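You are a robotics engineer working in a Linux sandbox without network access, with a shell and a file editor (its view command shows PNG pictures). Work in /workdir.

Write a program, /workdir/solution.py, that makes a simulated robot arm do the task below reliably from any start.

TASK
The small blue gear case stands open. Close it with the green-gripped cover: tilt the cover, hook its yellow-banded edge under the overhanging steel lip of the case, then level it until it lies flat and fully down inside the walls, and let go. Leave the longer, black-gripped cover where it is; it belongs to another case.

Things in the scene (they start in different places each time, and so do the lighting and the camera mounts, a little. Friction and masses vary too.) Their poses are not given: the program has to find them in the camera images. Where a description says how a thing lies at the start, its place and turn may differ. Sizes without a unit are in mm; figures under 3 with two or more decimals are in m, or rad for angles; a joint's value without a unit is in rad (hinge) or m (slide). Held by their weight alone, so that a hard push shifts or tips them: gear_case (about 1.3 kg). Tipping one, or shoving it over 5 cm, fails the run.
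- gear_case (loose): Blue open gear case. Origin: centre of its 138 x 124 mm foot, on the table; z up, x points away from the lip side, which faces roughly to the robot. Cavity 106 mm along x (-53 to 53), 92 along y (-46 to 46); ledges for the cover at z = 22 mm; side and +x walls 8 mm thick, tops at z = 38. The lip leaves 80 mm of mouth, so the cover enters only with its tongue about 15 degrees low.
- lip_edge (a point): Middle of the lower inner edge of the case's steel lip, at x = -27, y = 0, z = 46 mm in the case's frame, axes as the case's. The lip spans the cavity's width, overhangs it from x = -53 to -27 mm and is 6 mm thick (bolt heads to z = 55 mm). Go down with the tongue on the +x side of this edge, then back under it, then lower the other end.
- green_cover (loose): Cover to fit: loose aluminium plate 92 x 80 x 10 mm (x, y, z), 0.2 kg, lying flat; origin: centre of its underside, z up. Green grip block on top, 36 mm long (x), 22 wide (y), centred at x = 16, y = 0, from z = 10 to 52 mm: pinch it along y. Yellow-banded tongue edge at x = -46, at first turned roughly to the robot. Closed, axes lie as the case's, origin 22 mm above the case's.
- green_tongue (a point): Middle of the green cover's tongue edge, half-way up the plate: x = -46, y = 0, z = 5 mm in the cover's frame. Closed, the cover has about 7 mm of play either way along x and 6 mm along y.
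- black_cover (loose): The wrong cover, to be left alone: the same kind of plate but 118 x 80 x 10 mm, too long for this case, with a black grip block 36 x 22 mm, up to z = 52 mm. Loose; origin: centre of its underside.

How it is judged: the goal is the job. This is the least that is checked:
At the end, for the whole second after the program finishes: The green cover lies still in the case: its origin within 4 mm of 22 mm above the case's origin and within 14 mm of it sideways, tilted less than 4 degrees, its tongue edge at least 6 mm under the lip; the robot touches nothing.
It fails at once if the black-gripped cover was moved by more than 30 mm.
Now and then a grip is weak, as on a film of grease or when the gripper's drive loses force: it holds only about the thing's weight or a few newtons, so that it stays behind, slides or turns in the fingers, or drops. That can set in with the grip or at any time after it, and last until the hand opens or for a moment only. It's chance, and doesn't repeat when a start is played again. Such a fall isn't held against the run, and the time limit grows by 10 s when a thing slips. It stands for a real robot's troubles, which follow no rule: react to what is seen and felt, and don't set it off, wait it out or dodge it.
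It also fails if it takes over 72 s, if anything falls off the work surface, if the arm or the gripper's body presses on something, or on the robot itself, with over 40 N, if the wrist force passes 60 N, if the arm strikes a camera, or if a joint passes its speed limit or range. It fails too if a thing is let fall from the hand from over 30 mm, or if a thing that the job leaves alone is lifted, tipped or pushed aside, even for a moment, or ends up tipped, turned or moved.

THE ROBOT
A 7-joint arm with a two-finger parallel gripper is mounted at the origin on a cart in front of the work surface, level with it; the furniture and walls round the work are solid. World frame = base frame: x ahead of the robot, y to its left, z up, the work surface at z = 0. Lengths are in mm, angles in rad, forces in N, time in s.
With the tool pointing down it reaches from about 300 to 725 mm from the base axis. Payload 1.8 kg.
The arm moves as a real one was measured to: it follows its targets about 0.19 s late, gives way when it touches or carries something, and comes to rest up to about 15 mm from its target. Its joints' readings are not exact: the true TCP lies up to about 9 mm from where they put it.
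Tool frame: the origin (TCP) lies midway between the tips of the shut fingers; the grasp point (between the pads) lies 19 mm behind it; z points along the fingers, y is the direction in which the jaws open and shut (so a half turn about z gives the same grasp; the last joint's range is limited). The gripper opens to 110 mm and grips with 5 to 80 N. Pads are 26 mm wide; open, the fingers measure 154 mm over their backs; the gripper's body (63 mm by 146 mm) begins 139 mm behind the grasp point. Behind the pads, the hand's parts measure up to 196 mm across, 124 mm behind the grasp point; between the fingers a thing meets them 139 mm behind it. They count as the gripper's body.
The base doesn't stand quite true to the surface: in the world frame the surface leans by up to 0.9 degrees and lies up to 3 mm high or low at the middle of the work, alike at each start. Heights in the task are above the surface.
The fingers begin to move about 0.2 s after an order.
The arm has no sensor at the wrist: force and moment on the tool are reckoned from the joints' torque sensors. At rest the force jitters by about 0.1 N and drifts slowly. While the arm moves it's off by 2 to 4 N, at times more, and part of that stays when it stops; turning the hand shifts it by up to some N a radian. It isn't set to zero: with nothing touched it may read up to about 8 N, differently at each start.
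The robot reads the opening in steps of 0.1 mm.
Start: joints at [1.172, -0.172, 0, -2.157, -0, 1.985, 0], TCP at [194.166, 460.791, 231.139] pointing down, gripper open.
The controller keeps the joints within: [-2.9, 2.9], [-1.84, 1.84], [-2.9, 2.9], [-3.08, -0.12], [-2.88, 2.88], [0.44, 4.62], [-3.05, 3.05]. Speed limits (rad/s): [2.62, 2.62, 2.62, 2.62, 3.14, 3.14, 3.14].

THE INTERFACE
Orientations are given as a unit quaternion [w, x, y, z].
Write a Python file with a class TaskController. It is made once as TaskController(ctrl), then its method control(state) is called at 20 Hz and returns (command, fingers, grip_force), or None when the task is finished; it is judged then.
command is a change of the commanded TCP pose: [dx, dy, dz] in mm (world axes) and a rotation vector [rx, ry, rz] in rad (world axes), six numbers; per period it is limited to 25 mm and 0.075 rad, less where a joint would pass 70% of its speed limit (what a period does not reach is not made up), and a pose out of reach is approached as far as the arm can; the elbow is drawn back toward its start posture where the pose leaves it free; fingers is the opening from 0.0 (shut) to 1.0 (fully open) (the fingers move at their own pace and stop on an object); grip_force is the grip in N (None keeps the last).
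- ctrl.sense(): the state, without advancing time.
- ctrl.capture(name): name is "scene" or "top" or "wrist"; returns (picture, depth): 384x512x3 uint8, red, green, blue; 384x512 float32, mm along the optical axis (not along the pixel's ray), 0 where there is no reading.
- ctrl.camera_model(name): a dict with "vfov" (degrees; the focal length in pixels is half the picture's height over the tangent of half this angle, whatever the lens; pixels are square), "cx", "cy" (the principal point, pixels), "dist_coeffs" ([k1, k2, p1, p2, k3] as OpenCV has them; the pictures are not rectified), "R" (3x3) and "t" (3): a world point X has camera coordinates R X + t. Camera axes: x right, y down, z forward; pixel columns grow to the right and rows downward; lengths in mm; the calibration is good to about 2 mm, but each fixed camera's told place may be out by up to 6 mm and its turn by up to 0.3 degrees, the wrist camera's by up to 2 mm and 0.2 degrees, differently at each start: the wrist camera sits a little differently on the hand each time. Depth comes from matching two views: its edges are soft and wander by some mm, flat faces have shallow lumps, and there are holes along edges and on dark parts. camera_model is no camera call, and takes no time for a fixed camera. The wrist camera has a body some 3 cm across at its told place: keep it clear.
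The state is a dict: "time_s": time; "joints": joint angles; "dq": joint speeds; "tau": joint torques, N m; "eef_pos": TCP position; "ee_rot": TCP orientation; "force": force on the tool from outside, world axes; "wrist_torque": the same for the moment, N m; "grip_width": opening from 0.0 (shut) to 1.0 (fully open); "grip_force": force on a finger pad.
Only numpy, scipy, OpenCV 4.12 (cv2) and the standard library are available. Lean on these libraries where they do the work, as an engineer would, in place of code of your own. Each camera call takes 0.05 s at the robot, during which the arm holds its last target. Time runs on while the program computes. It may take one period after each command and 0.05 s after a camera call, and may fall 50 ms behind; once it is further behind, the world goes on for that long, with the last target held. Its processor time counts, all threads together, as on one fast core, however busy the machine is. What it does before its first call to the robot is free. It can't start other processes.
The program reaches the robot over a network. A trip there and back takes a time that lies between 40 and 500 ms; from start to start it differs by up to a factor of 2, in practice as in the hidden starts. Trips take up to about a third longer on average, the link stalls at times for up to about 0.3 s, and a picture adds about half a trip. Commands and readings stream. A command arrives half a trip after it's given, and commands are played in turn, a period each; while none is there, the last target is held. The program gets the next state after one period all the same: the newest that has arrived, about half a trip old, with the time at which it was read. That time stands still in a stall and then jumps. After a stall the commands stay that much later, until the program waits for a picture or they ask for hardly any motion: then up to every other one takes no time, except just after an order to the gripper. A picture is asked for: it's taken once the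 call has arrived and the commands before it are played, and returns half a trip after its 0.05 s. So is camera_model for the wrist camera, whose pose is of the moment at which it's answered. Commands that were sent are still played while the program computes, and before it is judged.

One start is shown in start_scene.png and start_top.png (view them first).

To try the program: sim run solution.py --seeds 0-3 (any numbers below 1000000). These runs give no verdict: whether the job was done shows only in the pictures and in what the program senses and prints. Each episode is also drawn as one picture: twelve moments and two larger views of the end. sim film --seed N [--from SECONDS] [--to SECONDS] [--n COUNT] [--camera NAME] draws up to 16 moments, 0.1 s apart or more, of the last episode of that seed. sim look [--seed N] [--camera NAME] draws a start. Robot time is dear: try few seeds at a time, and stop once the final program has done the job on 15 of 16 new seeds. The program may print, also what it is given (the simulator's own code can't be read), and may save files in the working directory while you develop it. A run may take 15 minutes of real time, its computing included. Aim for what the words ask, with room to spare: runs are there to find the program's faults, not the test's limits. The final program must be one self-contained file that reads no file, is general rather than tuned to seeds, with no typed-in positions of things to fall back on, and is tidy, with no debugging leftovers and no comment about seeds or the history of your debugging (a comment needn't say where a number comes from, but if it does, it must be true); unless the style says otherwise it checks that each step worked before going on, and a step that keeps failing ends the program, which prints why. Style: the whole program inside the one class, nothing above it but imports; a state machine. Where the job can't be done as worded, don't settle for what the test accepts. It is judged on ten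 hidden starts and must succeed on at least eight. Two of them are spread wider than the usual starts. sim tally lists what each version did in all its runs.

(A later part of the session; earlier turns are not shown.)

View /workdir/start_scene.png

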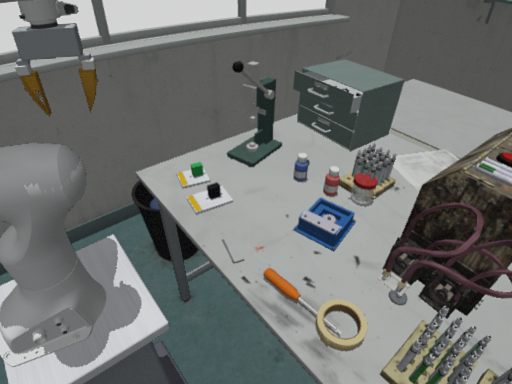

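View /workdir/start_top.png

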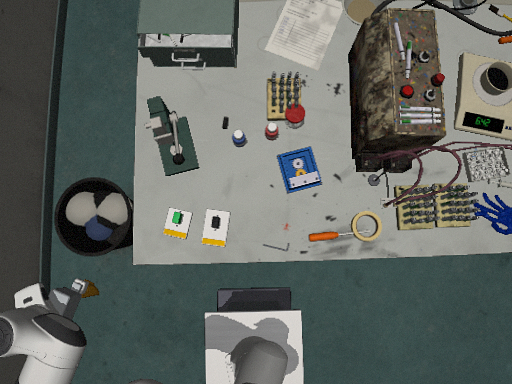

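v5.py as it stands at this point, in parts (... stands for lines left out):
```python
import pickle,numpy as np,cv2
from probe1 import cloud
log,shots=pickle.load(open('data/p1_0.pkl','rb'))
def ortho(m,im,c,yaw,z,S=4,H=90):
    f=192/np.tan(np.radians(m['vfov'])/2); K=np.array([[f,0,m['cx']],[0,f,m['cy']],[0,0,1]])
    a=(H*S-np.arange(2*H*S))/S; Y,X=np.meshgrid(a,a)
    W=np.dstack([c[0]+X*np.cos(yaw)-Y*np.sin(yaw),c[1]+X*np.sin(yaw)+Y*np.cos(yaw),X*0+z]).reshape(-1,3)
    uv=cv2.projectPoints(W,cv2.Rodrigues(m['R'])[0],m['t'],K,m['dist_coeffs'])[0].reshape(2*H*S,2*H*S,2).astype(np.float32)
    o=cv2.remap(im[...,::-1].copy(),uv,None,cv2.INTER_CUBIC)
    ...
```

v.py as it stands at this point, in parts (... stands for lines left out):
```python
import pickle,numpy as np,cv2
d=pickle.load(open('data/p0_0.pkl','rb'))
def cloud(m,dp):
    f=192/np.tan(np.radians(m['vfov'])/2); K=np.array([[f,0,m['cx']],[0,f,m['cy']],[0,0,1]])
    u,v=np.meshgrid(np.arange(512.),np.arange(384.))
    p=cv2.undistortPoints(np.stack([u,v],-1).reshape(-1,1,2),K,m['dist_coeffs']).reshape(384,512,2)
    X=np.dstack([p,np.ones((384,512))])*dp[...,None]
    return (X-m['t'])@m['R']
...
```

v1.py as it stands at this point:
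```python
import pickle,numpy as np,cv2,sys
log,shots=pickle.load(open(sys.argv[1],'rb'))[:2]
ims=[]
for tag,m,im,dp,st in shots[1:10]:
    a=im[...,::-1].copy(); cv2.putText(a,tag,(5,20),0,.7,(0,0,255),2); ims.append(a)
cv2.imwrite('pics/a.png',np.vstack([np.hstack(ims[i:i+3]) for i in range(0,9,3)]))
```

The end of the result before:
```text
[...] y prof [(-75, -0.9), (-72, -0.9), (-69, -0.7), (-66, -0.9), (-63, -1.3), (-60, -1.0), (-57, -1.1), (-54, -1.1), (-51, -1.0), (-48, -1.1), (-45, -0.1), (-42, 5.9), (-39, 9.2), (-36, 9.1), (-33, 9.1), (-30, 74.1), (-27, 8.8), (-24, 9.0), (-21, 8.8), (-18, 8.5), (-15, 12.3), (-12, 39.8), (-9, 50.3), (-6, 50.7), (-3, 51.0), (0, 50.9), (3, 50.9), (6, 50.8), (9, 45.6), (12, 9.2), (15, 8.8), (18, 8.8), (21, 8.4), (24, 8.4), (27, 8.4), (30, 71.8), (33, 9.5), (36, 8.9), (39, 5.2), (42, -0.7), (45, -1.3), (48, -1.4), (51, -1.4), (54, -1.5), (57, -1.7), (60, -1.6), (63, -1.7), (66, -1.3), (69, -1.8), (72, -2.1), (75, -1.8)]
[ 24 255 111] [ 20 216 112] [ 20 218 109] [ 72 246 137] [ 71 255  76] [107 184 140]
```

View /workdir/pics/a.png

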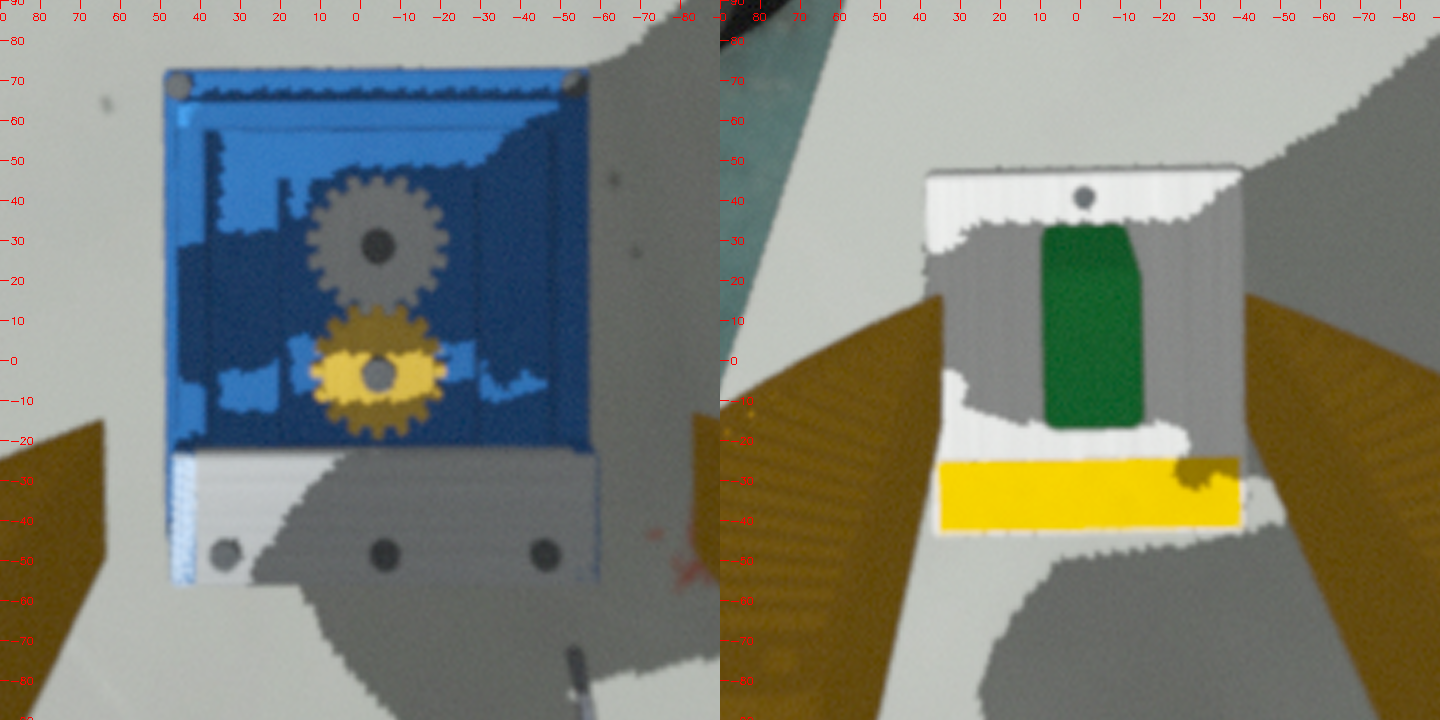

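```bash
cd /workdir; cat > solution.py <<'E'
from collections import Counter
from itertools import product
from types import SimpleNamespace

import cv2
import numpy as np
from scipy import ndimage
from scipy.spatial import cKDTree
from scipy.spatial.transform import Rotation


class TaskController:
    """Closes the gear case with the green-gripped cover.

    A state machine. Each state is a generator method that yields once per control
    period and returns the name of the next state:

        survey > approach > grasp > lift > carry > enter > hook > level > release > done

    set_down, back_out and search recover from a slip, a jam and a drop.

    The fixed cameras give rough poses and the obstacles. Fine poses come from fitting
    box models to the wrist picture, which shows the held cover and the case together,
    so that errors of the joint readings and of the camera mount largely cancel.
    Poses are 4x4 matrices; units are mm, rad, N and s.
    """

    PERIOD = 0.05
    MAX_VISITS = 5              # of any one state

    # Shapes as boxes: (low corner, high corner, colour).
    COVER_BOXES = (
        ((-46, -40, 0), (46, 40, 10), "grey"),
        ((-45, -38, 10), (-27, 38, 10.2), "yellow"),
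        ((-2, -11, 10), (34, 11, 52), "green"),
    )
    CASE_BOXES = (
        ((-100, -110, -1), (120, 110, 0), "grey"),      # the table round it
        ((-69, -62, 0), (69, 62, 6), "blue"),           # foot
        ((-61, 46, 6), (61, 54, 38), "blue"),           # walls
        ((-61, -54, 6), (61, -46, 38), "blue"),
        ((53, -54, 6), (61, 54, 38), "blue"),
        ((-53, 28, 6), (53, 46, 22), "blue"),           # ledges
        ((-53, -46, 6), (53, -28, 22), "blue"),
        ((39, -46, 6), (53, 46, 22), "blue"),
        ((-61, -54, 46), (-27, 54, 52), "grey"),        # lip
    )
    COLOUR_LEVEL = {"blue": 0.22, "green": 0.18, "yellow": 0.35}
    TONGUE_X, REAR_X, LIP_X, LIP_Z, LEDGE_Z, WALL_Z = -46.0, 46.0, -27.0, 46.0, 22.0, 38.0

    # The cover's way in: x and z of the tongue's lower edge in the case, and the tilt.
    OVER_CASE = (-82.0, 86.0, 0.0)
    OVER_MOUTH = (-11.0, 64.0, np.radians(20))
    IN_MOUTH = (-12.0, 28.0, np.radians(20))
    HOOKED = (-45.5, 25.5, np.radians(15))
    PRESSED_HOME = (-46.0, 18.0, 0.0)       # aimed below the ledges, for a light push

    GRASP_POINT = (11.0, 0.0, 35.0)         # in the cover's frame, near its centre of mass
    PAD_OFFSET = 19.0
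    VIEW_HEIGHT = 75.0                      # above the grasp
    CARRY_HEIGHT = 80.0
    FULL_OPENING, VIEW_OPENING, GRASP_OPENING = 110.0, 80.0, 52.0
    BLOCK_WIDTHS = (14.0, 26.0)             # openings at which the block is held
    GRIP_FORCE = 50.0
    COVER_WEIGHT = 2.0
    BUMP_FORCE = 18.0
    TRAVEL_SPEED, FINE_SPEED, TURN_SPEED = 260.0, 70.0, 0.6
    SAFE_GAP = 35.0

    # The hand as spheres (x, y, z, radius) in the tool frame; the held cover in its own.
    HAND_SPHERES = np.array(
        [(0, y, -40, 22) for y in (-32, 32)]
        + [(0, y, -95, 28) for y in (-42, 42)]
        + [(0, y, -145, 30) for y in (-70, 0, 70)]
        + [(0, y, -200, 42) for y in (-40, 40)]
        + [(76, -9, -222, 28)]
        + [(0, 0, z, 58) for z in (-275, -325, -375)], float)
    COVER_SPHERES = np.array([(x, y, 5, 12) for x in (-38, 0, 38) for y in (-32, 0, 32)], float)

    # The arm: modified Denavit-Hartenberg rows (a, d, alpha), and its measured springs
    # and joint friction (in m, rad, N and N m).
    LINKS = ((0, 333, 0), (0, 0, -np.pi / 2), (0, 316, np.pi / 2), (82.5, 0, np.pi / 2),
             (-82.5, 384, -np.pi / 2), (0, 0, np.pi / 2), (88, 0, np.pi / 2))
    WRIST_TO_TCP, FLANGE_TO_TCP = 348.3, 241.3
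    WRIST_RANGE = (245.0, 685.0)            # usable distance from shoulder to wrist
    JOINT_SPRINGS = np.diag([40.0, 30, 50, 25, 35, 25, 10])
    FLANGE_SPRINGS = np.diag([400.0, 400, 400, 15, 15, 15])
    FRICTION = np.array([0.36, 0.84, 0.32, 0.75, 0.68, 0.68, 0.28])
    TORQUE_BIAS = np.array([0.24, -0.71, -0.30, -0.35, 0.03, -0.13, 0.06])
    ELBOW_RETURN_RATE = 0.3
    MAX_TRIM = np.array([9.0, 9.0, 9.0, 0.04, 0.04, 0.04])

    def __init__(self, ctrl):
        self.ctrl = ctrl
        self.cover_model = self._make_model(self.COVER_BOXES, -np.inf)
        self.case_model = self._make_model(self.CASE_BOXES, self.LIP_X - 0.5)
        self.lenses = {}

        self.state = None
        self.goal = None                # where the TCP should be
        self.trim = np.zeros(6)         # learnt correction to the goal
        self.aim = None                 # goal with trim, as of the last command
        self.target = None              # the pose that the robot has been given
        self.joint_sense = np.zeros(7)  # the way each joint last moved, -1 to 1
        self.opening = self.FULL_OPENING
        self.home = self.home_joints = self.hand_eye = self.trip = None

        self.case = self.cover = None   # poses in the world
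        self.held = None                # the cover's pose in the tool frame, while gripped
        self.obstacles = self.free_table = None

        self.visits = Counter()
        self.phase = self.steps = None
        self._switch("survey")

    # ------------------------------------------------------------------ state machine

    def control(self, state):
        self.state = state
        if self.goal is None:
            self.home = self.goal = self.aim = self.target = self._tool()
            self.home_joints = np.array(state["joints"])
        if self.held is not None and self._width() < self.BLOCK_WIDTHS[0]:
            self._switch(self._report("the cover has left the fingers", "search"))
        while self.steps is not None:
            try:
                next(self.steps)
                return self._command(), self.opening / self.FULL_OPENING, self.GRIP_FORCE
            except StopIteration as end:
                self._switch(end.value)
        return None

    def _switch(self, phase):
        self.visits[phase] += 1
        if self.visits[phase] > self.MAX_VISITS:
            phase = self._report(f"step '{phase}' was tried {self.MAX_VISITS} times", "failed")
        self.phase = phase
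        self.steps = None if phase in ("done", "failed") else getattr(self, "_state_" + phase)()

    def _report(self, message, next_phase):
        print(f"{self.state['time_s']:.1f} s, {self.phase}: {message} -> {next_phase}")
        return next_phase

    def _state_survey(self):
        """Find the case, the cover and the obstacles with the fixed cameras."""
        asked = self.ctrl.sense()["time_s"]
        model = self.ctrl.camera_model("wrist")
        self.state = self.ctrl.sense()
        self.trip = float(np.clip(self.state["time_s"] - asked, 0.1, 0.5))
        self.lenses["wrist"] = self._make_lens(model)
        self.hand_eye = np.linalg.inv(self._tool()) @ self.lenses["wrist"].pose

        shots = [self._shoot("top"), self._shoot("scene")]
        for shot in shots:
            self.case = self._spot_case(shot) if self.case is None else self.case
            self.cover = self._spot_cover(shot) if self.cover is None else self.cover
        if self.case is None or self.cover is None:
            yield
            return self._report("the case or the green cover is not in sight", "survey")
        self._map_surroundings(shots)
        return "approach"

    def _state_approach(self):
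        """Go above the cover and measure its pose."""
        self.opening = self.VIEW_OPENING
        view = self._raised(self._plan_grasp(), self.VIEW_HEIGHT, self.cover)
        if not (yield from self._travel(view)):
            return self._report("bumped into something", "search")
        yield from self._rest()
        cover = self._measure_loose_cover(self._shoot("wrist"))
        if cover is None:
            return self._report("the cover is not recognised here", "search")
        self.cover = cover
        if self._tilt(cover) > np.radians(50):
            return self._report("the cover has fallen over", "failed")
        return "grasp"

    def _state_grasp(self):
        """Lower the fingers round the green block and pinch it."""
        grasp = self._plan_grasp()
        if abs(self._turn_from_radial(grasp)) > 2.6:
            return self._report("the cover is turned beyond the wrist's range", "failed")
        self.opening = self.GRASP_OPENING
        yield from self._move(self._raised(grasp, 52.0, self.cover), 1.5 * self.FINE_SPEED)
        arrived = yield from self._move(grasp, self.FINE_SPEED)
        if not arrived or (yield from self._settle(2.5)) > 7.0:
            return self._report("the fingers did not get round the block", "search")
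        yield from self._set_fingers(0.0)
        if not self.BLOCK_WIDTHS[0] < self._width() < self.BLOCK_WIDTHS[1]:
            return self._report(f"the fingers stopped at {self._width():.0f} mm", "search")
        self.held = np.linalg.inv(self._tool()) @ self.cover
        if not self._look():
            return self._report("the cover is not seen in the hand", "search")
        return "hook" if self._tongue_inside() else "lift"

    def _state_lift(self):
        """Raise the cover and check that it came along as gripped."""
        gripped = self.held
        rise = max(self.case[2, 3] + self.CARRY_HEIGHT - self.cover[2, 3], 25.0)
        if not (yield from self._move(self._raised(self.goal, rise), 1.7 * self.FINE_SPEED)):
            return self._report("the cover is caught on something", "set_down")
        yield from self._rest()
        if not self._look():
            return self._report("the cover is not seen in the hand", "set_down")
        slip = self._difference(self.held, gripped)
        if np.linalg.norm(slip[:3]) > 6.0 or np.linalg.norm(slip[3:]) > np.radians(8):
            return self._report("the cover has slipped", "set_down")
        return "carry"

    def _state_carry(self):
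        """Take the cover over the case, to where the camera sees both."""
        if not (yield from self._travel(self._hand_for(self.OVER_CASE, self.held))):
            return self._report("bumped into something", "set_down")
        yield from self._rest()
        shot = self._shoot("wrist")
        if not self._measure_held_cover(shot):
            return self._report("the cover is not seen in the hand", "set_down")
        if not self._measure_case(shot, rough=True):
            case = self._spot_case(self._shoot("scene"))
            self.case = self.case if case is None else case
            return self._report("the case is not recognised here", "carry")
        return "enter"

    def _state_enter(self):
        """Tilt the cover and lower its tongue into the mouth, clear of the lip."""
        if not (yield from self._place(self.OVER_MOUTH, (5.0, 2.0, 6.0))):
            return self._report("the cover is not lined up over the mouth", "back_out")
        if not (yield from self._place(self.IN_MOUTH, (7.0, 3.5, 4.0))):
            return self._report("the tongue did not go into the mouth", "back_out")
        return "hook"

    def _state_hook(self):
        """Slide the tongue under the lip."""
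        if not (yield from self._place(self.HOOKED, (2.5, 2.5, 4.5))):
            return self._report("the tongue did not go under the lip", "back_out")
        return "level"

    def _state_level(self):
        """Lower the rear end until the cover lies on the ledges."""
        yield from self._move(self._hand_for(self.PRESSED_HOME, self.held), 0.6 * self.FINE_SPEED)
        yield from self._rest()
        if not self._look():
            return self._report("the cover is not seen in the hand", "release")
        highest = max(self._in_case(x, y)[2] for x in (self.TONGUE_X, self.REAR_X) for y in (-40, 40))
        if highest > self.LEDGE_Z + 7.0:
            return self._report("the cover is not down inside the walls", "hook")
        return "release"

    def _state_release(self):
        """Let go, draw back and check the result."""
        yield from self._let_go()
        yield from self._move(self._raised(self.goal, self.VIEW_HEIGHT), 1.7 * self.FINE_SPEED)
        yield from self._rest()
        shot = self._shoot("wrist")
        self._measure_case(shot)
        cover = self._measure_loose_cover(shot)
        if cover is None:
            return self._report("the cover is not recognised", "search")
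        self.cover = cover
        if not self._closed():
            return self._report("the cover is not seated", "approach")
        under = self.LIP_X - self._in_case(self.TONGUE_X, 0)[0]
        return self._report(f"the cover is seated, its tongue {under:.0f} mm under the lip", "done")

    def _state_back_out(self):
        """Leave the case the way the cover came in, for a fresh try."""
        if self._tongue_inside():
            yield from self._move(self._hand_for(self.IN_MOUTH, self.held), self.FINE_SPEED)
        yield from self._move(self._hand_for(self.OVER_MOUTH, self.held), self.FINE_SPEED)
        return "set_down" if self.visits["back_out"] % 2 == 0 else "carry"

    def _state_set_down(self):
        """Lower a badly held cover until it is supported, and let go for a new grip."""
        pads = np.array([0.0, 0.0, -self.PAD_OFFSET, 1.0])
        pads_in_cover = (np.linalg.inv(self.held) @ pads)[2]
        drop = (self.goal @ pads)[2] - (self.case[2, 3] + pads_in_cover - 3.0)
        lowest = self._raised(self.goal, -drop)
        for _ in range(6):
            arrived = yield from self._move(lowest, self.FINE_SPEED, guard=6.0)
            yield from self._rest()
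            if arrived or self._tool()[2, 3] - self.goal[2, 3] > 6.0:
                self.cover = self._tool() @ self.held
                return "search"
        return self._report("found no support for the cover", "failed")

    def _state_search(self):
        """Open the hand, draw back and find the cover again."""
        yield from self._let_go()
        rise = max(self.case[2, 3] + 135.0 - self.goal[2, 3], 0.0)
        self.opening = self.VIEW_OPENING
        yield from self._move(self._raised(self.goal, rise), 2.0 * self.FINE_SPEED, guard=np.inf)
        yield from self._rest()
        for camera in ("wrist", "scene", "top"):
            cover = self._spot_cover(self._shoot(camera))
            if cover is not None:
                self.cover = cover
                return "approach"
        yield from self._travel(self.home)
        return self._report("the cover is not in sight", "search")

    # ------------------------------------------------------------------ the cover's way

    def _hand_for(self, stage, held):
        """The tool pose that puts the held cover at a stage of its way in."""
        x, z, tilt = stage
        tongue = self._pose(Rotation.from_euler("y", -tilt), (x, 0, z))
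        return self.case @ tongue @ self._pose(None, (-self.TONGUE_X, 0, 0)) @ np.linalg.inv(held)

    def _in_case(self, x, y):
        """Where a point of the cover's underside lies in the case's frame."""
        return (np.linalg.inv(self.case) @ self.cover @ (x, y, 0, 1))[:3]

    def _tongue_inside(self):
        x, y, z = self._in_case(self.TONGUE_X, 0)
        return -58 < x < 5 and abs(y) < 20 and self.LEDGE_Z - 10 < z < self.LIP_Z - 6

    def _closed(self):
        cover = np.linalg.inv(self.case) @ self.cover
        return (abs(cover[2, 3] - self.LEDGE_Z) < 2.5 and np.linalg.norm(cover[:2, 3]) < 11.0
                and self._tilt(cover) < np.radians(2.5)
                and self._in_case(self.TONGUE_X, 0)[0] < self.LIP_X - 9.0)

    def _place(self, stage, tolerance):
        """Bring the cover to a stage, correcting by sight. True once it is seen there."""
        x, z, tilt = stage
        for _ in range(4):
            if not (yield from self._move(self._hand_for(stage, self.held), self.FINE_SPEED)):
                return False
            yield from self._rest()
            miss = self._difference(self.goal, self._tool())
            if not self._look():
                return False
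            tongue, rear = self._in_case(self.TONGUE_X, 0), self._in_case(self.REAR_X, 0)
            seen_tilt = np.arctan2(rear[2] - tongue[2], rear[0] - tongue[0])
            if (np.all(np.abs(tongue - (x, 0, z)) < tolerance) and abs(rear[1]) < tolerance[1] + 0.5
                    and abs(seen_tilt - tilt) < np.radians(5)):
                return True
            self._correct(miss)
        return False

    def _plan_grasp(self):
        """The grasp pose, with the hand leaning as far as obstacles and reach call for."""
        def grasp(lean):
            hand = Rotation.from_euler("y", -lean) * Rotation.from_euler("x", np.pi)
            return self._pose(hand, self.GRASP_POINT) @ self._pose(None, (0, 0, self.PAD_OFFSET))

        def cost(lean):
            hand, held = self.cover @ grasp(lean), np.linalg.inv(grasp(lean))
            poses = [self._raised(hand, rise) for rise in (0, 40, self.CARRY_HEIGHT)]
            poses += [self._hand_for(stage, held) for stage in (self.OVER_CASE, self.OVER_MOUTH, self.HOOKED)]
            return self._risk(np.array(poses), self.HAND_SPHERES[4:]).sum() + 100.0 * abs(lean)

        return self.cover @ grasp(min(np.radians([0, 5, 10, 15, 20, 25, -5, -10, -15]), key=cost))

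    # ------------------------------------------------------------------ obstacles

    def _map_surroundings(self, shots):
        """Note what stands up from the table, and where the table is bare."""
        points = np.vstack([self._cloud(shot)[shot.depth > 0] for shot in shots])
        in_range = (points[:, 0] > 310) & (points[:, 0] < 1000) & (np.abs(points[:, 1]) < 700)
        points = points[in_range & (points[:, 2] > -30) & (points[:, 2] < 700)]
        from_cover = np.linalg.norm(points[:, :2] - self.cover[:2, 3], axis=1)
        points[(from_cover < 60) & (points[:, 2] < 75), 2] = 0.0

        shape, corner = (100, 140, 73), (0, -700, -30)       # cells of 10 mm
        cells = np.ravel_multi_index(((points - corner) // 10).astype(int).T, shape)
        filled = np.bincount(cells, minlength=np.prod(shape)).reshape(shape) >= 2
        centres = np.argwhere(filled) * 10.0 + corner + 5.0
        self.obstacles = cKDTree(centres[centres[:, 2] > 30])

        bare = ndimage.binary_closing(filled[..., :6].any(2)) & ~filled[..., 6:].any(2)
        cell_xy = np.moveaxis(np.indices(shape[:2]), 0, -1) * 10.0 + corner[:2] + 5.0
        bare |= np.linalg.norm(cell_xy - self.case[:2, 3], axis=2) < 100
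        self.free_table = 10.0 * ndimage.distance_transform_edt(bare)

    def _risk(self, poses, spheres):
        """For each tool pose, a penalty for nearing obstacles or the limits of reach."""
        centres = np.einsum("nij,kj->nki", poses[:, :3, :3], spheres[:, :3]) + poses[:, None, :3, 3]
        distance = self.obstacles.query(centres, distance_upper_bound=120.0)[0]
        crowding = np.maximum(self.SAFE_GAP - (distance - spheres[:, 3]).min(1), 0.0)

        axis = poses[:, :3, 2]
        wrist = poses[:, :3, 3] - self.WRIST_TO_TCP * axis
        outward = poses[:, :3, 3] * (1, 1, 0)
        outward -= axis * np.sum(outward * axis, axis=1, keepdims=True)
        wrist -= self.LINKS[6][0] * outward / np.linalg.norm(outward, axis=1, keepdims=True)
        span = np.linalg.norm(wrist - (0, 0, self.LINKS[0][1]), axis=1)
        return crowding ** 2 + (span - np.clip(span, *self.WRIST_RANGE)) ** 2

    def _travel(self, goal):
        """A long move on the best of several arcs; a held cover stays over bare table if it can."""
        along = goal[:2, 3] - self.goal[:2, 3]
        length = np.linalg.norm(along)
        across = np.array([-along[1], along[0], 0.0]) / max(length, 150.0)
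        spheres = self.HAND_SPHERES
        if self.held is not None:
            cover = self.COVER_SPHERES.copy()
            cover[:, :3] = cover[:, :3] @ self.held[:3, :3].T + self.held[:3, 3]
            spheres = np.vstack([spheres, cover])
        shares = np.linspace(0.0, 1.0, 17)

        def cost(bow):
            poses = self._arc(self.goal, goal, bow, shares)
            total = np.linalg.norm(np.diff(poses[:, :3, 3], axis=0), axis=1).sum()
            total += 10.0 * self._risk(poses, spheres).mean()
            if self.held is not None:
                cells = (poses[:, :2, 3].T - [[5.0], [-695.0]]) / 10.0
                room = ndimage.map_coordinates(self.free_table, cells, order=1)
                total += 0.3 * np.mean(np.maximum(90.0 - room, 0.0) ** 2) + 1.5 * bow[2]
            return total

        bows = [side * across + (0, 0, rise)
                for side, rise in product((0, -35, 35, -70, 70, -110, 110), (0, 30, 70))]
        return (yield from self._move(goal, self.TRAVEL_SPEED, min(bows, key=cost)))

    # ------------------------------------------------------------------ motion

    def _move(self, goal, speed, bow=(0.0, 0.0, 0.0), guard=BUMP_FORCE):
        """Move the goal smoothly. False if it was stopped by a force above the guard."""
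        start, force = self.goal, np.array(self.state["force"])
        step = self._difference(goal, start)
        length = np.hypot(np.linalg.norm(step[:3]), 2.5 * np.linalg.norm(bow))
        duration = 1.5 * max(length / speed, np.linalg.norm(step[3:]) / self.TURN_SPEED, 0.2)
        times = np.linspace(0.0, 1.0, int(duration / self.PERIOD) + 2)[1:]
        for pose in self._arc(start, goal, bow, times ** 2 * (3 - 2 * times)):
            self.goal = pose
            yield
            if np.linalg.norm(self.state["force"] - force) > guard:
                if guard == self.BUMP_FORCE:
                    self.goal = self._tool()
                return False
        return True

    def _arc(self, start, end, bow, shares):
        """Poses on the way from start to end, bowed out by a vector at half way."""
        step = self._difference(end, start)
        poses = np.tile(start, (len(shares), 1, 1))
        poses[:, :3, :3] = Rotation.from_rotvec(np.outer(shares, step[3:])).as_matrix() @ start[:3, :3]
        poses[:, :3, 3] += np.outer(shares, step[:3]) + np.outer(4 * shares * (1 - shares), bow)
        return poses

    def _rest(self):
        """Wait until the commands have been played and the arm is still."""
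        begun = self.state["time_s"]
        marks = []
        while True:
            yield
            now, position = self.state["time_s"], np.array(self.state["eef_pos"])
            marks.append((now, position))
            earlier = [place for time, place in marks if time <= now - 0.14]
            still = earlier and np.linalg.norm(position - earlier[-1]) < 0.5
            if now - begun > self.trip + (0.35 if still else 1.5):
                return

    def _settle(self, tolerance):
        """Come to rest at the goal, correcting twice at most. Returns the distance left."""
        for corrections_left in (2, 1, 0):
            yield from self._rest()
            miss = self._difference(self.goal, self._tool())
            if np.linalg.norm(miss[:3]) < tolerance or not corrections_left:
                return np.linalg.norm(miss[:3])
            self._correct(miss)

    def _correct(self, miss):
        self.trim = np.clip(self.trim + 0.8 * miss, -self.MAX_TRIM, self.MAX_TRIM)

    def _set_fingers(self, opening):
        """Order an opening and wait until the fingers have stopped."""
        self.opening = opening
        begun = changed = self.state["time_s"]
        width = self._width()
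        while self.state["time_s"] < min(max(begun + self.trip + 0.6, changed + 0.2), begun + 3.0):
            yield
            if abs(self._width() - width) > 0.3:
                width, changed = self._width(), self.state["time_s"]

    def _let_go(self):
        self.held = None
        if self.opening < self.GRASP_OPENING:
            yield from self._set_fingers(self.GRASP_OPENING)
        self.trim = np.zeros(6)
        self.goal = self._tool()

    def _command(self):
        """The step to the next target: the goal, led by what friction and load will take."""
        joints = np.array(self.state["joints"])
        tool = self._tool()
        jacobian = self._jacobian(joints, tool[:3, 3])
        flange = self._jacobian(joints, tool[:3, 3] - self.FLANGE_TO_TCP * tool[:3, 2])
        to_metres = np.array([1e-3, 1e-3, 1e-3, 1, 1, 1])

        aim = self._shifted(self.goal, self.trim)
        inverse = np.linalg.pinv(jacobian)
        elbow = (np.eye(7) - inverse @ jacobian) @ (self.home_joints - joints)
        joint_step = inverse @ (self._difference(aim, self.aim) * to_metres)
        joint_step += self.ELBOW_RETURN_RATE * self.PERIOD * elbow
        self.joint_sense = np.clip(self.joint_sense + joint_step / 0.001, -1.0, 1.0)
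        self.aim = aim

        torque = self.FRICTION * self.joint_sense + self.TORQUE_BIAS
        if self.held is not None:
            torque = torque + self.COVER_WEIGHT * jacobian[2]
        stiffness = self.JOINT_SPRINGS + flange.T @ self.FLANGE_SPRINGS @ flange
        lead = jacobian @ np.linalg.solve(stiffness, torque) / to_metres

        step = self._difference(self._shifted(aim, lead), self.target)
        step /= max(1.0, np.linalg.norm(step[:3]) / 20.0, np.linalg.norm(step[3:]) / 0.05)
        self.target = self._shifted(self.target, step)
        return step

    def _jacobian(self, joints, point):
        """Velocity (m/s) and spin of a point on the hand for each joint's unit speed."""
        frame, axes, origins = np.eye(4), [], []
        for (a, d, alpha), angle in zip(self.LINKS, joints):
            ca, sa, c, s = np.cos(alpha), np.sin(alpha), np.cos(angle), np.sin(angle)
            frame = frame @ np.array([[c, -s, 0, a], [s * ca, c * ca, -sa, -sa * d],
                                      [s * sa, c * sa, ca, ca * d], [0, 0, 0, 1]])
            axes.append(frame[:3, 2])
            origins.append(frame[:3, 3])
        return np.hstack([np.cross(axes, point - np.array(origins)) / 1000.0, axes]).T

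    # ------------------------------------------------------------------ pictures

    @classmethod
    def _make_lens(cls, model):
        focal = 192.0 / np.tan(np.radians(model["vfov"]) / 2)
        matrix = np.array([[focal, 0, model["cx"]], [0, focal, model["cy"]], [0, 0, 1]])
        maps = cv2.initUndistortRectifyMap(matrix, np.asarray(model["dist_coeffs"], float), None,
                                           matrix, (512, 384), cv2.CV_32FC1)
        pose = np.linalg.inv(cls._pose(Rotation.from_matrix(model["R"]), model["t"]))
        return SimpleNamespace(focal=focal, centre=matrix[:2, 2], maps=maps, pose=pose)

    def _shoot(self, camera):
        """A rectified picture: depth, and how blue, green and yellow each pixel is."""
        if camera not in self.lenses:
            self.lenses[camera] = self._make_lens(self.ctrl.camera_model(camera))
        lens = self.lenses[camera]
        picture, depth = self.ctrl.capture(camera)
        self.state = self.ctrl.sense()
        red, green, blue = cv2.split(cv2.remap(picture, *lens.maps, cv2.INTER_LINEAR).astype(np.float32))
        contrasts = {"blue": (blue, red), "green": (green, np.maximum(red, blue)),
                     "yellow": (np.minimum(red, green), blue)}
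        return SimpleNamespace(
            focal=lens.focal, centre=lens.centre,
            pose=self._tool() @ self.hand_eye if camera == "wrist" else lens.pose,
            depth=cv2.remap(depth, *lens.maps, cv2.INTER_NEAREST),
            colour={name: (high - low) / (high + low + 10) - self.COLOUR_LEVEL[name]
                    for name, (high, low) in contrasts.items()})

    @staticmethod
    def _rays(shot, pixels):
        return np.concatenate([(pixels - shot.centre) / shot.focal, np.ones_like(pixels[..., :1])], axis=-1)

    def _cloud(self, shot):
        """The world point of every pixel."""
        pixels = np.dstack(np.meshgrid(np.arange(512.0), np.arange(384.0)))
        return (self._rays(shot, pixels) * shot.depth[..., None]) @ shot.pose[:3, :3].T + shot.pose[:3, 3]

    @staticmethod
    def _blobs(shot, cloud, colour):
        """Patches of a colour that lie low on the table within reach, as (area, points)."""
        x, y, z = np.moveaxis(cloud, 2, 0)
        mask = (shot.colour[colour] > 0) & (shot.depth > 0)
        mask &= (z > -25) & (z < 125) & (x > 280) & (np.hypot(x, y) < 850)
        joined = cv2.morphologyEx(mask.astype(np.uint8), cv2.MORPH_CLOSE, np.ones((3, 3), np.uint8))
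        _, labels, stats, _ = cv2.connectedComponentsWithStats(joined)
        patches = [mask & (labels == 1 + i) for i in np.flatnonzero(stats[1:, cv2.CC_STAT_AREA] >= 20)]
        return [(np.sum((shot.depth[patch] / shot.focal) ** 2), cloud[patch]) for patch in patches]

    def _spot_case(self, shot):
        """Rough pose of the case: a blue rectangle of its size, its highest side the lip."""
        cloud = self._cloud(shot)
        for _, points in sorted(self._blobs(shot, cloud, "blue"), key=lambda blob: -blob[0]):
            centre, size, angle = cv2.minAreaRect(points[:, :2].astype(np.float32))
            if min(size) < 80 or max(size) > 170:
                continue
            around = cloud[shot.depth > 0] - (*centre, 0)
            around = around[np.linalg.norm(around[:, :2], axis=1) < 130]

            def lip_height(yaw):
                x, y, z = Rotation.from_euler("z", -yaw).apply(around).T
                return np.sum(z[(x > -58) & (x < -30) & (np.abs(y) < 40)] - 25.0)

            yaw = max(np.radians(angle + 90.0 * np.arange(4)), key=lip_height)
            table = np.median(around[np.linalg.norm(around[:, :2], axis=1) > 100, 2])
            return self._pose(Rotation.from_euler("z", yaw), (*centre, table))
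        return None

    def _spot_cover(self, shot):
        """Rough pose of the cover: the green block, turned by where the yellow band lies."""
        cloud = self._cloud(shot)
        yellow = cloud[(shot.colour["yellow"] > 0) & (shot.depth > 0)]
        found = []
        for area, points in self._blobs(shot, cloud, "green"):
            if not 350 < area < 3500:
                continue
            top = np.percentile(points[:, 2], 85)
            centre = points[points[:, 2] > top - 15, :2].mean(0)
            offset = centre - yellow[:, :2]
            band = (np.abs(np.linalg.norm(offset, axis=1) - 57) < 22) & (np.abs(top - yellow[:, 2] - 42) < 27)
            if band.sum() >= 15:
                heading = offset[band].mean(0)
            elif self.cover is not None:
                heading = self.cover[:2, 0]
            else:
                continue
            turn = Rotation.from_euler("z", np.arctan2(heading[1], heading[0]))
            found.append((band.sum(), self._pose(turn, (*centre, top - 52)) @ self._pose(None, (-16, 0, 0))))
        return max(found, key=lambda item: item[0])[1] if found else None

    def _look(self):
        """Measure the held cover, and the case too if enough of it shows."""
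        shot = self._shoot("wrist")
        self._measure_case(shot)
        return self._measure_held_cover(shot)

    def _measure_case(self, shot, rough=False):
        pose, quality = self._fit(shot, self.case_model, self.case, 22.0 if rough else 7.0)
        if quality > 0.7:
            self.case = pose
        return quality > 0.7

    def _measure_held_cover(self, shot):
        """Update the cover's pose in the hand, allowing that it has slid or turned there."""
        tool = self._tool()
        pinch = self._pose(None, self.GRASP_POINT)
        guesses = [self._raised(tool @ self.held, -slide) @ pinch
                   @ self._pose(Rotation.from_euler("y", turn, degrees=True), 0.0) @ np.linalg.inv(pinch)
                   for slide, turn in product((0, 15, 30), (0, -15, 15, -30))]
        cover = self._best_cover_fit(shot, guesses)
        if cover is not None:
            self.cover, self.held = cover, np.linalg.inv(tool) @ cover
        return cover is not None

    def _measure_loose_cover(self, shot):
        """The pose of the cover lying in view, flat or not; None if nothing fits."""
        rough = self._spot_cover(shot)
        if rough is None:
            return None
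        top = self._pose(None, (16, 0, 52))
        tilts = [(0, 0), (0, -18), (0, 18), (20, 0), (-20, 0)]
        guesses = [rough @ top @ self._pose(Rotation.from_euler("xyz", (*tilt, yaw), degrees=True), 0.0)
                   @ np.linalg.inv(top) for yaw, tilt in product((0, 35, -35), tilts)]
        return self._best_cover_fit(shot, guesses)

    def _best_cover_fit(self, shot, guesses):
        best, best_quality = None, 0.6
        for guess in guesses:
            pose, quality = self._fit(shot, self.cover_model, guess, 14.0)
            if quality > best_quality:
                best, best_quality = pose, quality
            if best_quality > 0.8:
                break
        return best

    # ------------------------------------------------------------------ model fitting

    @staticmethod
    def _make_model(boxes, edges_from_x):
        """Sample points on the tops and along the edges of a set of boxes."""
        tops, edges, directions = [], [], []
        for low, high, _ in boxes:
            size = np.subtract(high, low)
            pitch = 9.0 if size[0] > 150 else 4.0
            spans = [np.linspace(low[i] + 3.5, high[i] - 3.5, int((size[i] - 7) / pitch) + 1) for i in (0, 1)]
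            tops += [(x, y, high[2]) for x, y in product(*spans)]
            for axis in range(3):
                corners = [(low[i], high[i]) for i in range(3)]
                corners[axis] = np.arange(low[axis] + 3.0, high[axis] - 2.0, 2.5)
                points = [point for point in product(*corners) if point[0] >= edges_from_x]
                edges += points
                directions += [np.eye(3)[axis]] * len(points)
        return SimpleNamespace(
            low=np.array([box[0] for box in boxes], float), high=np.array([box[1] for box in boxes], float),
            colours=np.array([box[2] for box in boxes] + ["grey"]),
            tops=np.array(tops), edges=np.array(edges), directions=np.array(directions))

    def _cast(self, shot, model, view, pixels):
        """The model's depth and colour at some pixels; view is its pose in the camera."""
        origin = np.linalg.inv(view)[:3, 3]
        slopes = 1.0 / (self._rays(shot, pixels) @ view[:3, :3] + 1e-12)[:, None]
        one, other = (model.low - origin) * slopes, (model.high - origin) * slopes
        near, far = np.minimum(one, other).max(2), np.maximum(one, other).min(2)
        depth = np.where(near <= far, near, np.inf)
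        nearest = depth.min(1)
        return nearest, model.colours[np.where(np.isfinite(nearest), depth.argmin(1), -1)]

    @staticmethod
    def _project(shot, view, points):
        seen = points @ view[:3, :3].T + view[:3, 3]
        return shot.focal * seen[:, :2] / seen[:, 2:] + shot.centre, seen[:, 2]

    @staticmethod
    def _read(image, pixels, order):
        return ndimage.map_coordinates(image, (pixels[..., 1], pixels[..., 0]), order=order)

    def _face_gaps(self, shot, model, view, reach):
        """Points on the model's visible tops, their normals, and the measured gaps along those."""
        pixels, depth = self._project(shot, view, model.tops)
        measured = self._read(shot.depth, pixels, 0)
        use = (self._cast(shot, model, view, pixels)[0] > depth - 1.0) & (measured > depth - reach - 3.0)
        seen = self._rays(shot, pixels[use]) * measured[use, None]
        gaps = (seen - view[:3, 3]) @ view[:3, 2] - model.tops[use, 2]
        return model.tops[use], np.tile((0.0, 0.0, 1.0), (len(gaps), 1)), gaps

    def _outline_gaps(self, shot, model, view, reach):
        """Points on the model's colour outlines, their normals, and the gaps to those seen."""
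        pixels, depth = self._project(shot, view, model.edges)
        along = self._project(shot, view, model.edges + model.directions)[0] - pixels
        across = along[:, ::-1] * (1, -1) / (np.linalg.norm(along, axis=1, keepdims=True) + 1e-9)
        (depth_a, colour_a), (depth_b, colour_b) = (
            self._cast(shot, model, view, pixels + side * across) for side in (0.1, -0.1))
        on_outline = (colour_a != colour_b) & (np.minimum(depth_a, depth_b) > depth - 3.0)
        on_outline &= np.all((pixels > 8) & (pixels < (504, 376)), axis=1)

        points, outward, gaps = [], [], []
        span = int(np.ceil(reach * shot.focal / view[2, 3]))
        steps = np.arange(-span, span + 1.0)
        for colour in self.COLOUR_LEVEL:
            chosen = np.flatnonzero(on_outline & ((colour_a == colour) | (colour_b == colour)))
            out = across[chosen] * np.where(colour_a[chosen] == colour, -1.0, 1.0)[:, None]
            lines = pixels[chosen, None] + steps[:, None] * out[:, None]
            level = self._read(shot.colour[colour], lines, 1)
            inner, outer = level[:, :-1], level[:, 1:]
            crossing = np.where((inner > 0) & (outer <= 0),
                                steps[:-1] + inner / np.maximum(inner - outer, 1e-6), 3.0 * span)
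            shift = crossing[np.arange(len(chosen)), np.abs(crossing).argmin(1)]
            clear = np.ones(len(chosen), bool)
            if colour != "green":       # the fingers touch the block's outline but do not hide it
                place = np.where(shift > span, 0.0, shift)[:, None] + (-2.0, 2.0, 4.0, 6.0)
                nearby = self._read(shot.depth, pixels[chosen, None] + place[..., None] * out[:, None], 0)
                in_front = np.where(nearby > 0, depth[chosen, None] - nearby, 0.0)
                clear = (in_front[:, 1:].max(1) < reach + 5.0) & (in_front[:, 0] < reach + 35.0)
            points.append(model.edges[chosen[clear]])
            outward.append(np.c_[out, -np.sum(out * self._rays(shot, pixels[chosen])[:, :2], axis=1)][clear])
            gaps.append((shift * depth[chosen] / shot.focal)[clear])
        return np.vstack(points), np.vstack(outward) @ view[:3, :3], np.concatenate(gaps)

    def _fit(self, shot, model, pose, reach):
        """Refine a pose by depth and outlines, searching ever nearer. Also gives a quality, 0 to 1."""
        view = np.linalg.inv(shot.pose) @ pose
        for gate in np.geomspace(reach, 3.0, 8):
            faces = self._face_gaps(shot, model, view, gate)
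            outlines = self._outline_gaps(shot, model, view, gate)
            if len(faces[2]) < 25 or len(outlines[2]) < 25:
                return pose, 0.0
            points, normals, gaps = (np.concatenate(pair) for pair in zip(faces, outlines))
            weights = np.maximum(1.0 - (gaps / gate) ** 2, 0.0) ** 2
            weights[:len(faces[2])] *= 0.4
            rows = np.hstack([normals, np.cross(points, normals)])
            damping = np.diag([0.2, 0.2, 0.2, 300.0, 300.0, 300.0])
            step = np.linalg.solve(rows.T * weights @ rows + damping, rows.T * weights @ gaps)
            view = view @ self._pose(Rotation.from_rotvec(step[3:]), step[:3])

        matched = np.abs(outlines[2]) < 1.5
        sideways = np.abs(outlines[1][matched, 1]) > 0.7
        if min(sideways.sum(), (~sideways).sum()) < 8:      # not fixed both along and across
            return pose, 0.0
        return shot.pose @ view, min(np.mean(np.abs(faces[2]) < 2.5), matched.mean())

    # ------------------------------------------------------------------ small helpers

    def _tool(self):
        w, x, y, z = self.state["ee_rot"]
        return self._pose(Rotation.from_quat((x, y, z, w)), self.state["eef_pos"])

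    def _width(self):
        return self.state["grip_width"] * self.FULL_OPENING

    @staticmethod
    def _pose(rotation, position):
        pose = np.eye(4)
        pose[:3, 3] = position
        if rotation is not None:
            pose[:3, :3] = rotation.as_matrix()
        return pose

    @staticmethod
    def _difference(pose, other):
        """Shift and rotation vector, in the outer frame's axes, that take other to pose."""
        turn = Rotation.from_matrix(pose[:3, :3] @ other[:3, :3].T).as_rotvec()
        return np.concatenate([pose[:3, 3] - other[:3, 3], turn])

    @classmethod
    def _shifted(cls, pose, step):
        return cls._pose(Rotation.from_rotvec(step[3:]) * Rotation.from_matrix(pose[:3, :3]),
                         pose[:3, 3] + step[:3])

    @classmethod
    def _raised(cls, pose, height, frame=None):
        """The pose moved up, along the z axis of the world or of another frame."""
        return cls._pose(None, height * (np.eye(4) if frame is None else frame)[:3, 2]) @ pose

    @staticmethod
    def _tilt(pose):
        return np.arccos(np.clip(pose[2, 2], -1.0, 1.0))

    @staticmethod
    def _turn_from_radial(pose):
        """The angle from the line out of the robot's base to the pose's x axis."""
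        return np.angle(complex(*pose[:2, 0]) / complex(*pose[:2, 3]))
E
cat > off.py <<'E'
import pickle,numpy as np,cv2,time
from scipy.spatial.transform import Rotation as Ro
from solution import TaskController as TC
class Fake:
    def load(s,m,im,dp,st): s.m,s.im,s.dp,s.st=m,im,dp,st
    def capture(s,n): return s.im,s.dp
    def camera_model(s,n): return s.m
    def sense(s): return s.st
def fmt(T): return 'None' if T is None else '%s %s'%(T[:3,3].round(1),Ro.from_matrix(T[:3,:3]).as_euler('xyz',degrees=True).round(1))
def overlay(c,shot,im,items):
    a=cv2.remap(im,*c.lenses['wrist'].maps,cv2.INTER_LINEAR)[...,::-1]; S=3
    a=cv2.resize(a,None,fx=S,fy=S,interpolation=cv2.INTER_CUBIC)
    for model,T in items:
        if T is None: continue
        v=np.linalg.inv(shot.pose)@T
        for fn,tol,r in((c._face_gaps,2.5,1),(c._outline_gaps,1.5,2)):
            p,n,g=fn(shot,model,v,3.)
            for (x,y),e in zip(c._project(shot,v,p)[0],g): cv2.circle(a,(int(x*S+1),int(y*S+1)),r,((255,255,0) if r==1 else (255,0,255)) if abs(e)<tol else (0,0,255),-1)
    return a[70*S:330*S,170*S:380*S]
if __name__=='__main__':
    log,shots=pickle.load(open('data/p1_0.pkl','rb'))
    f=Fake(); c=TC(f)
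    fit=c._fit
    def spy(*a):
        t=time.process_time(); r=fit(*a); print('     fit q=%.2f %.0f ms'%(r[1],1000*(time.process_time()-t))); return r
    c._fit=spy
    f.load(*shots[0][1:]); t=time.time(); top=c._shoot('top'); c.case=c._spot_case(top); c.cover=c._spot_cover(top); print(fmt(c.case),fmt(c.cover),time.time()-t)
    d=pickle.load(open('data/p0_0.pkl','rb')); f.load(*d['scene'],d['st']); sc=c._shoot('scene'); print('scene',fmt(c._spot_case(sc)),fmt(c._spot_cover(sc)))
    t=time.time(); c._map_surroundings([top,sc]); print(time.time()-t); print(fmt(c._plan_grasp()))
    case0=c.case; o=[]
    for tag,m,im,dp,st in shots[1:-1]:
        f.load(m,im,dp,st); c.state=st; c.lenses['wrist']=c._make_lens(m); c.hand_eye=np.linalg.inv(c._tool())@c.lenses['wrist'].pose
        s=c._shoot('wrist'); it=[]; print(tag)
        if tag[:4] in('case','over'):
            c.case=case0; ok=c._measure_case(s,True); print('  case',ok,fmt(c.case)); it.append((c.case_model,c.case))
        if tag[:3]=='cov':
            T=c._measure_loose_cover(s); c.cover=T; print('  cover',fmt(T)); it.append((c.cover_model,T))
            v=np.linalg.inv(s.pose)@T; p,n,g=c._outline_gaps(s,c.cover_model,v,3.); k=np.abs(g)<2.5
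            print({nm:round(float(np.median(g[k&q])),2) for nm,q in dict(bf=p[:,0]==-45,br=p[:,0]==-27,bl=p[:,1]==38,brt=p[:,1]==-38,gf=p[:,0]==-2,gr=p[:,0]==34,gl=p[:,1]==11,grt=p[:,1]==-11).items() if (k&q).any()})
        if tag=='grip': c.held=np.linalg.inv(c._tool())@c.cover
        if c.held is not None:
            print('  held',c._measure_held_cover(s),fmt(c.held)); it.append((c.cover_model,c.cover))
        o.append(overlay(c,s,im,it))
    o=[o[i] for i in (0,1,2,7,8,9)]
    cv2.imwrite('pics/a.png',np.vstack([np.hstack(o[:3]),np.hstack(o[3:])]))
E
python3 off.py
```

View /workdir/pics/a.png

```text
[525.8 -48.    6.1] [  0.    0.  -16.4] [483.6 310.6   6.5] [ 0.   0.  15.5] 0.1777632236480713
scene [525.1 -49.2   4.4] [  0.    0.  162.7] [471.5 307.4   4. ] [0.  0.  3.6]
0.1159369945526123
[494.2 313.5  22.5] [180.    0.   15.5]
case130
     fit q=0.92 108 ms
  case True [527.1 -54.4   7.1] [ -0.4  -0.6 -16.3]
case85
     fit q=0.89 122 ms
  case True [527.1 -50.3   7.3] [ -0.1  -0.6 -16.1]
cov110
     fit q=0.86 35 ms
  cover [486.2 310.9   9.7] [-0.4 -0.8 19.6]
{'bf': -0.33, 'br': -0.28, 'bl': -0.3, 'brt': -0.35, 'gf': -0.5, 'gr': -1.66, 'gl': -0.83, 'grt': -0.84}
cov70
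     fit q=0.89 25 ms
  cover [485.  312.1   9.6] [-0.3 -0.6 19.6]
{'bf': -0.42, 'br': -0.28, 'brt': -0.06, 'gf': -1.06, 'gr': -1.47, 'gl': -0.84, 'grt': -1.02}
cov25
     fit q=0.89 29 ms
  cover [484.  313.3   9.7] [-0.  -0.6 19.7]
{'bf': -0.31, 'br': -0.31, 'brt': -0.01, 'gf': -0.97, 'gr': -1.31, 'gl': -0.85, 'grt': -1.2}
cov22
     fit q=0.89 27 ms
  cover [483.9 313.5   9.8] [-0.  -0.7 19.7]
{'bf': -0.26, 'br': -0.32, 'brt': 0.03, 'gf': -0.96, 'gr': -1.29, 'gl': -0.81, 'grt': -1.09}
grip
     fit q=0.67 25 ms
     fit q=0.72 26 ms
     fit q=0.72 28 ms
     fit q=0.73 45 ms
     fit q=0.67 46 ms
     fit q=0.66 35 ms
     fit q=0.63 31 ms
     fit q=0.66 27 ms
     fit q=0.00 4 ms
     fit q=0.00 11 ms
     fit q=0.00 3 ms
     fit q=0.00 7 ms
  held True [-16.8  -0.6  13.4] [-1.795e+02  6.000e-01 -1.000e-01]
lift
     fit q=0.71 29 ms
     fit q=0.71 27 ms
     fit q=0.68 26 ms
     fit q=0.71 30 ms
     fit q=0.71 33 ms
     fit q=0.71 38 ms
     fit q=0.71 30 ms
     fit q=0.70 26 ms
     fit q=0.00 3 ms
     fit q=0.00 6 ms
     fit q=0.00 4 ms
     fit q=0.95 27 ms
  held True [-1.7  1.8 38.7] [179.2  47.5  -2.5]
over
     fit q=0.80 106 ms
  case True [527.5 -49.1   7.5] [ -0.1  -0.6 -16. ]
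     fit q=0.73 26 ms
     fit q=0.00 28 ms
     fit q=0.00 31 ms
     fit q=0.00 4 ms
     fit q=0.00 32 ms
     fit q=0.00 33 ms
     fit q=0.00 4 ms
     fit q=0.00 4 ms
     fit q=0.00 4 ms
     fit q=0.00 4 ms
     fit q=0.00 4 ms
     fit q=0.00 3 ms
  held True [-18.3  -0.7  14.9] [-179.5    3.     0.7]
over2
     fit q=0.89 101 ms
  case True [527.2 -48.8   7.2] [ -0.   -0.5 -16. ]
     fit q=0.70 35 ms
     fit q=0.70 29 ms
     fit q=0.70 33 ms
     fit q=0.70 33 ms
     fit q=0.00 18 ms
     fit q=0.70 32 ms
     fit q=0.71 38 ms
     fit q=0.70 30 ms
     fit q=0.00 4 ms
     fit q=0.00 4 ms
     fit q=0.00 4 ms
     fit q=0.00 27 ms
  held True [-17.2  -0.   13.5] [-179.5    0.6   -0.7]
```

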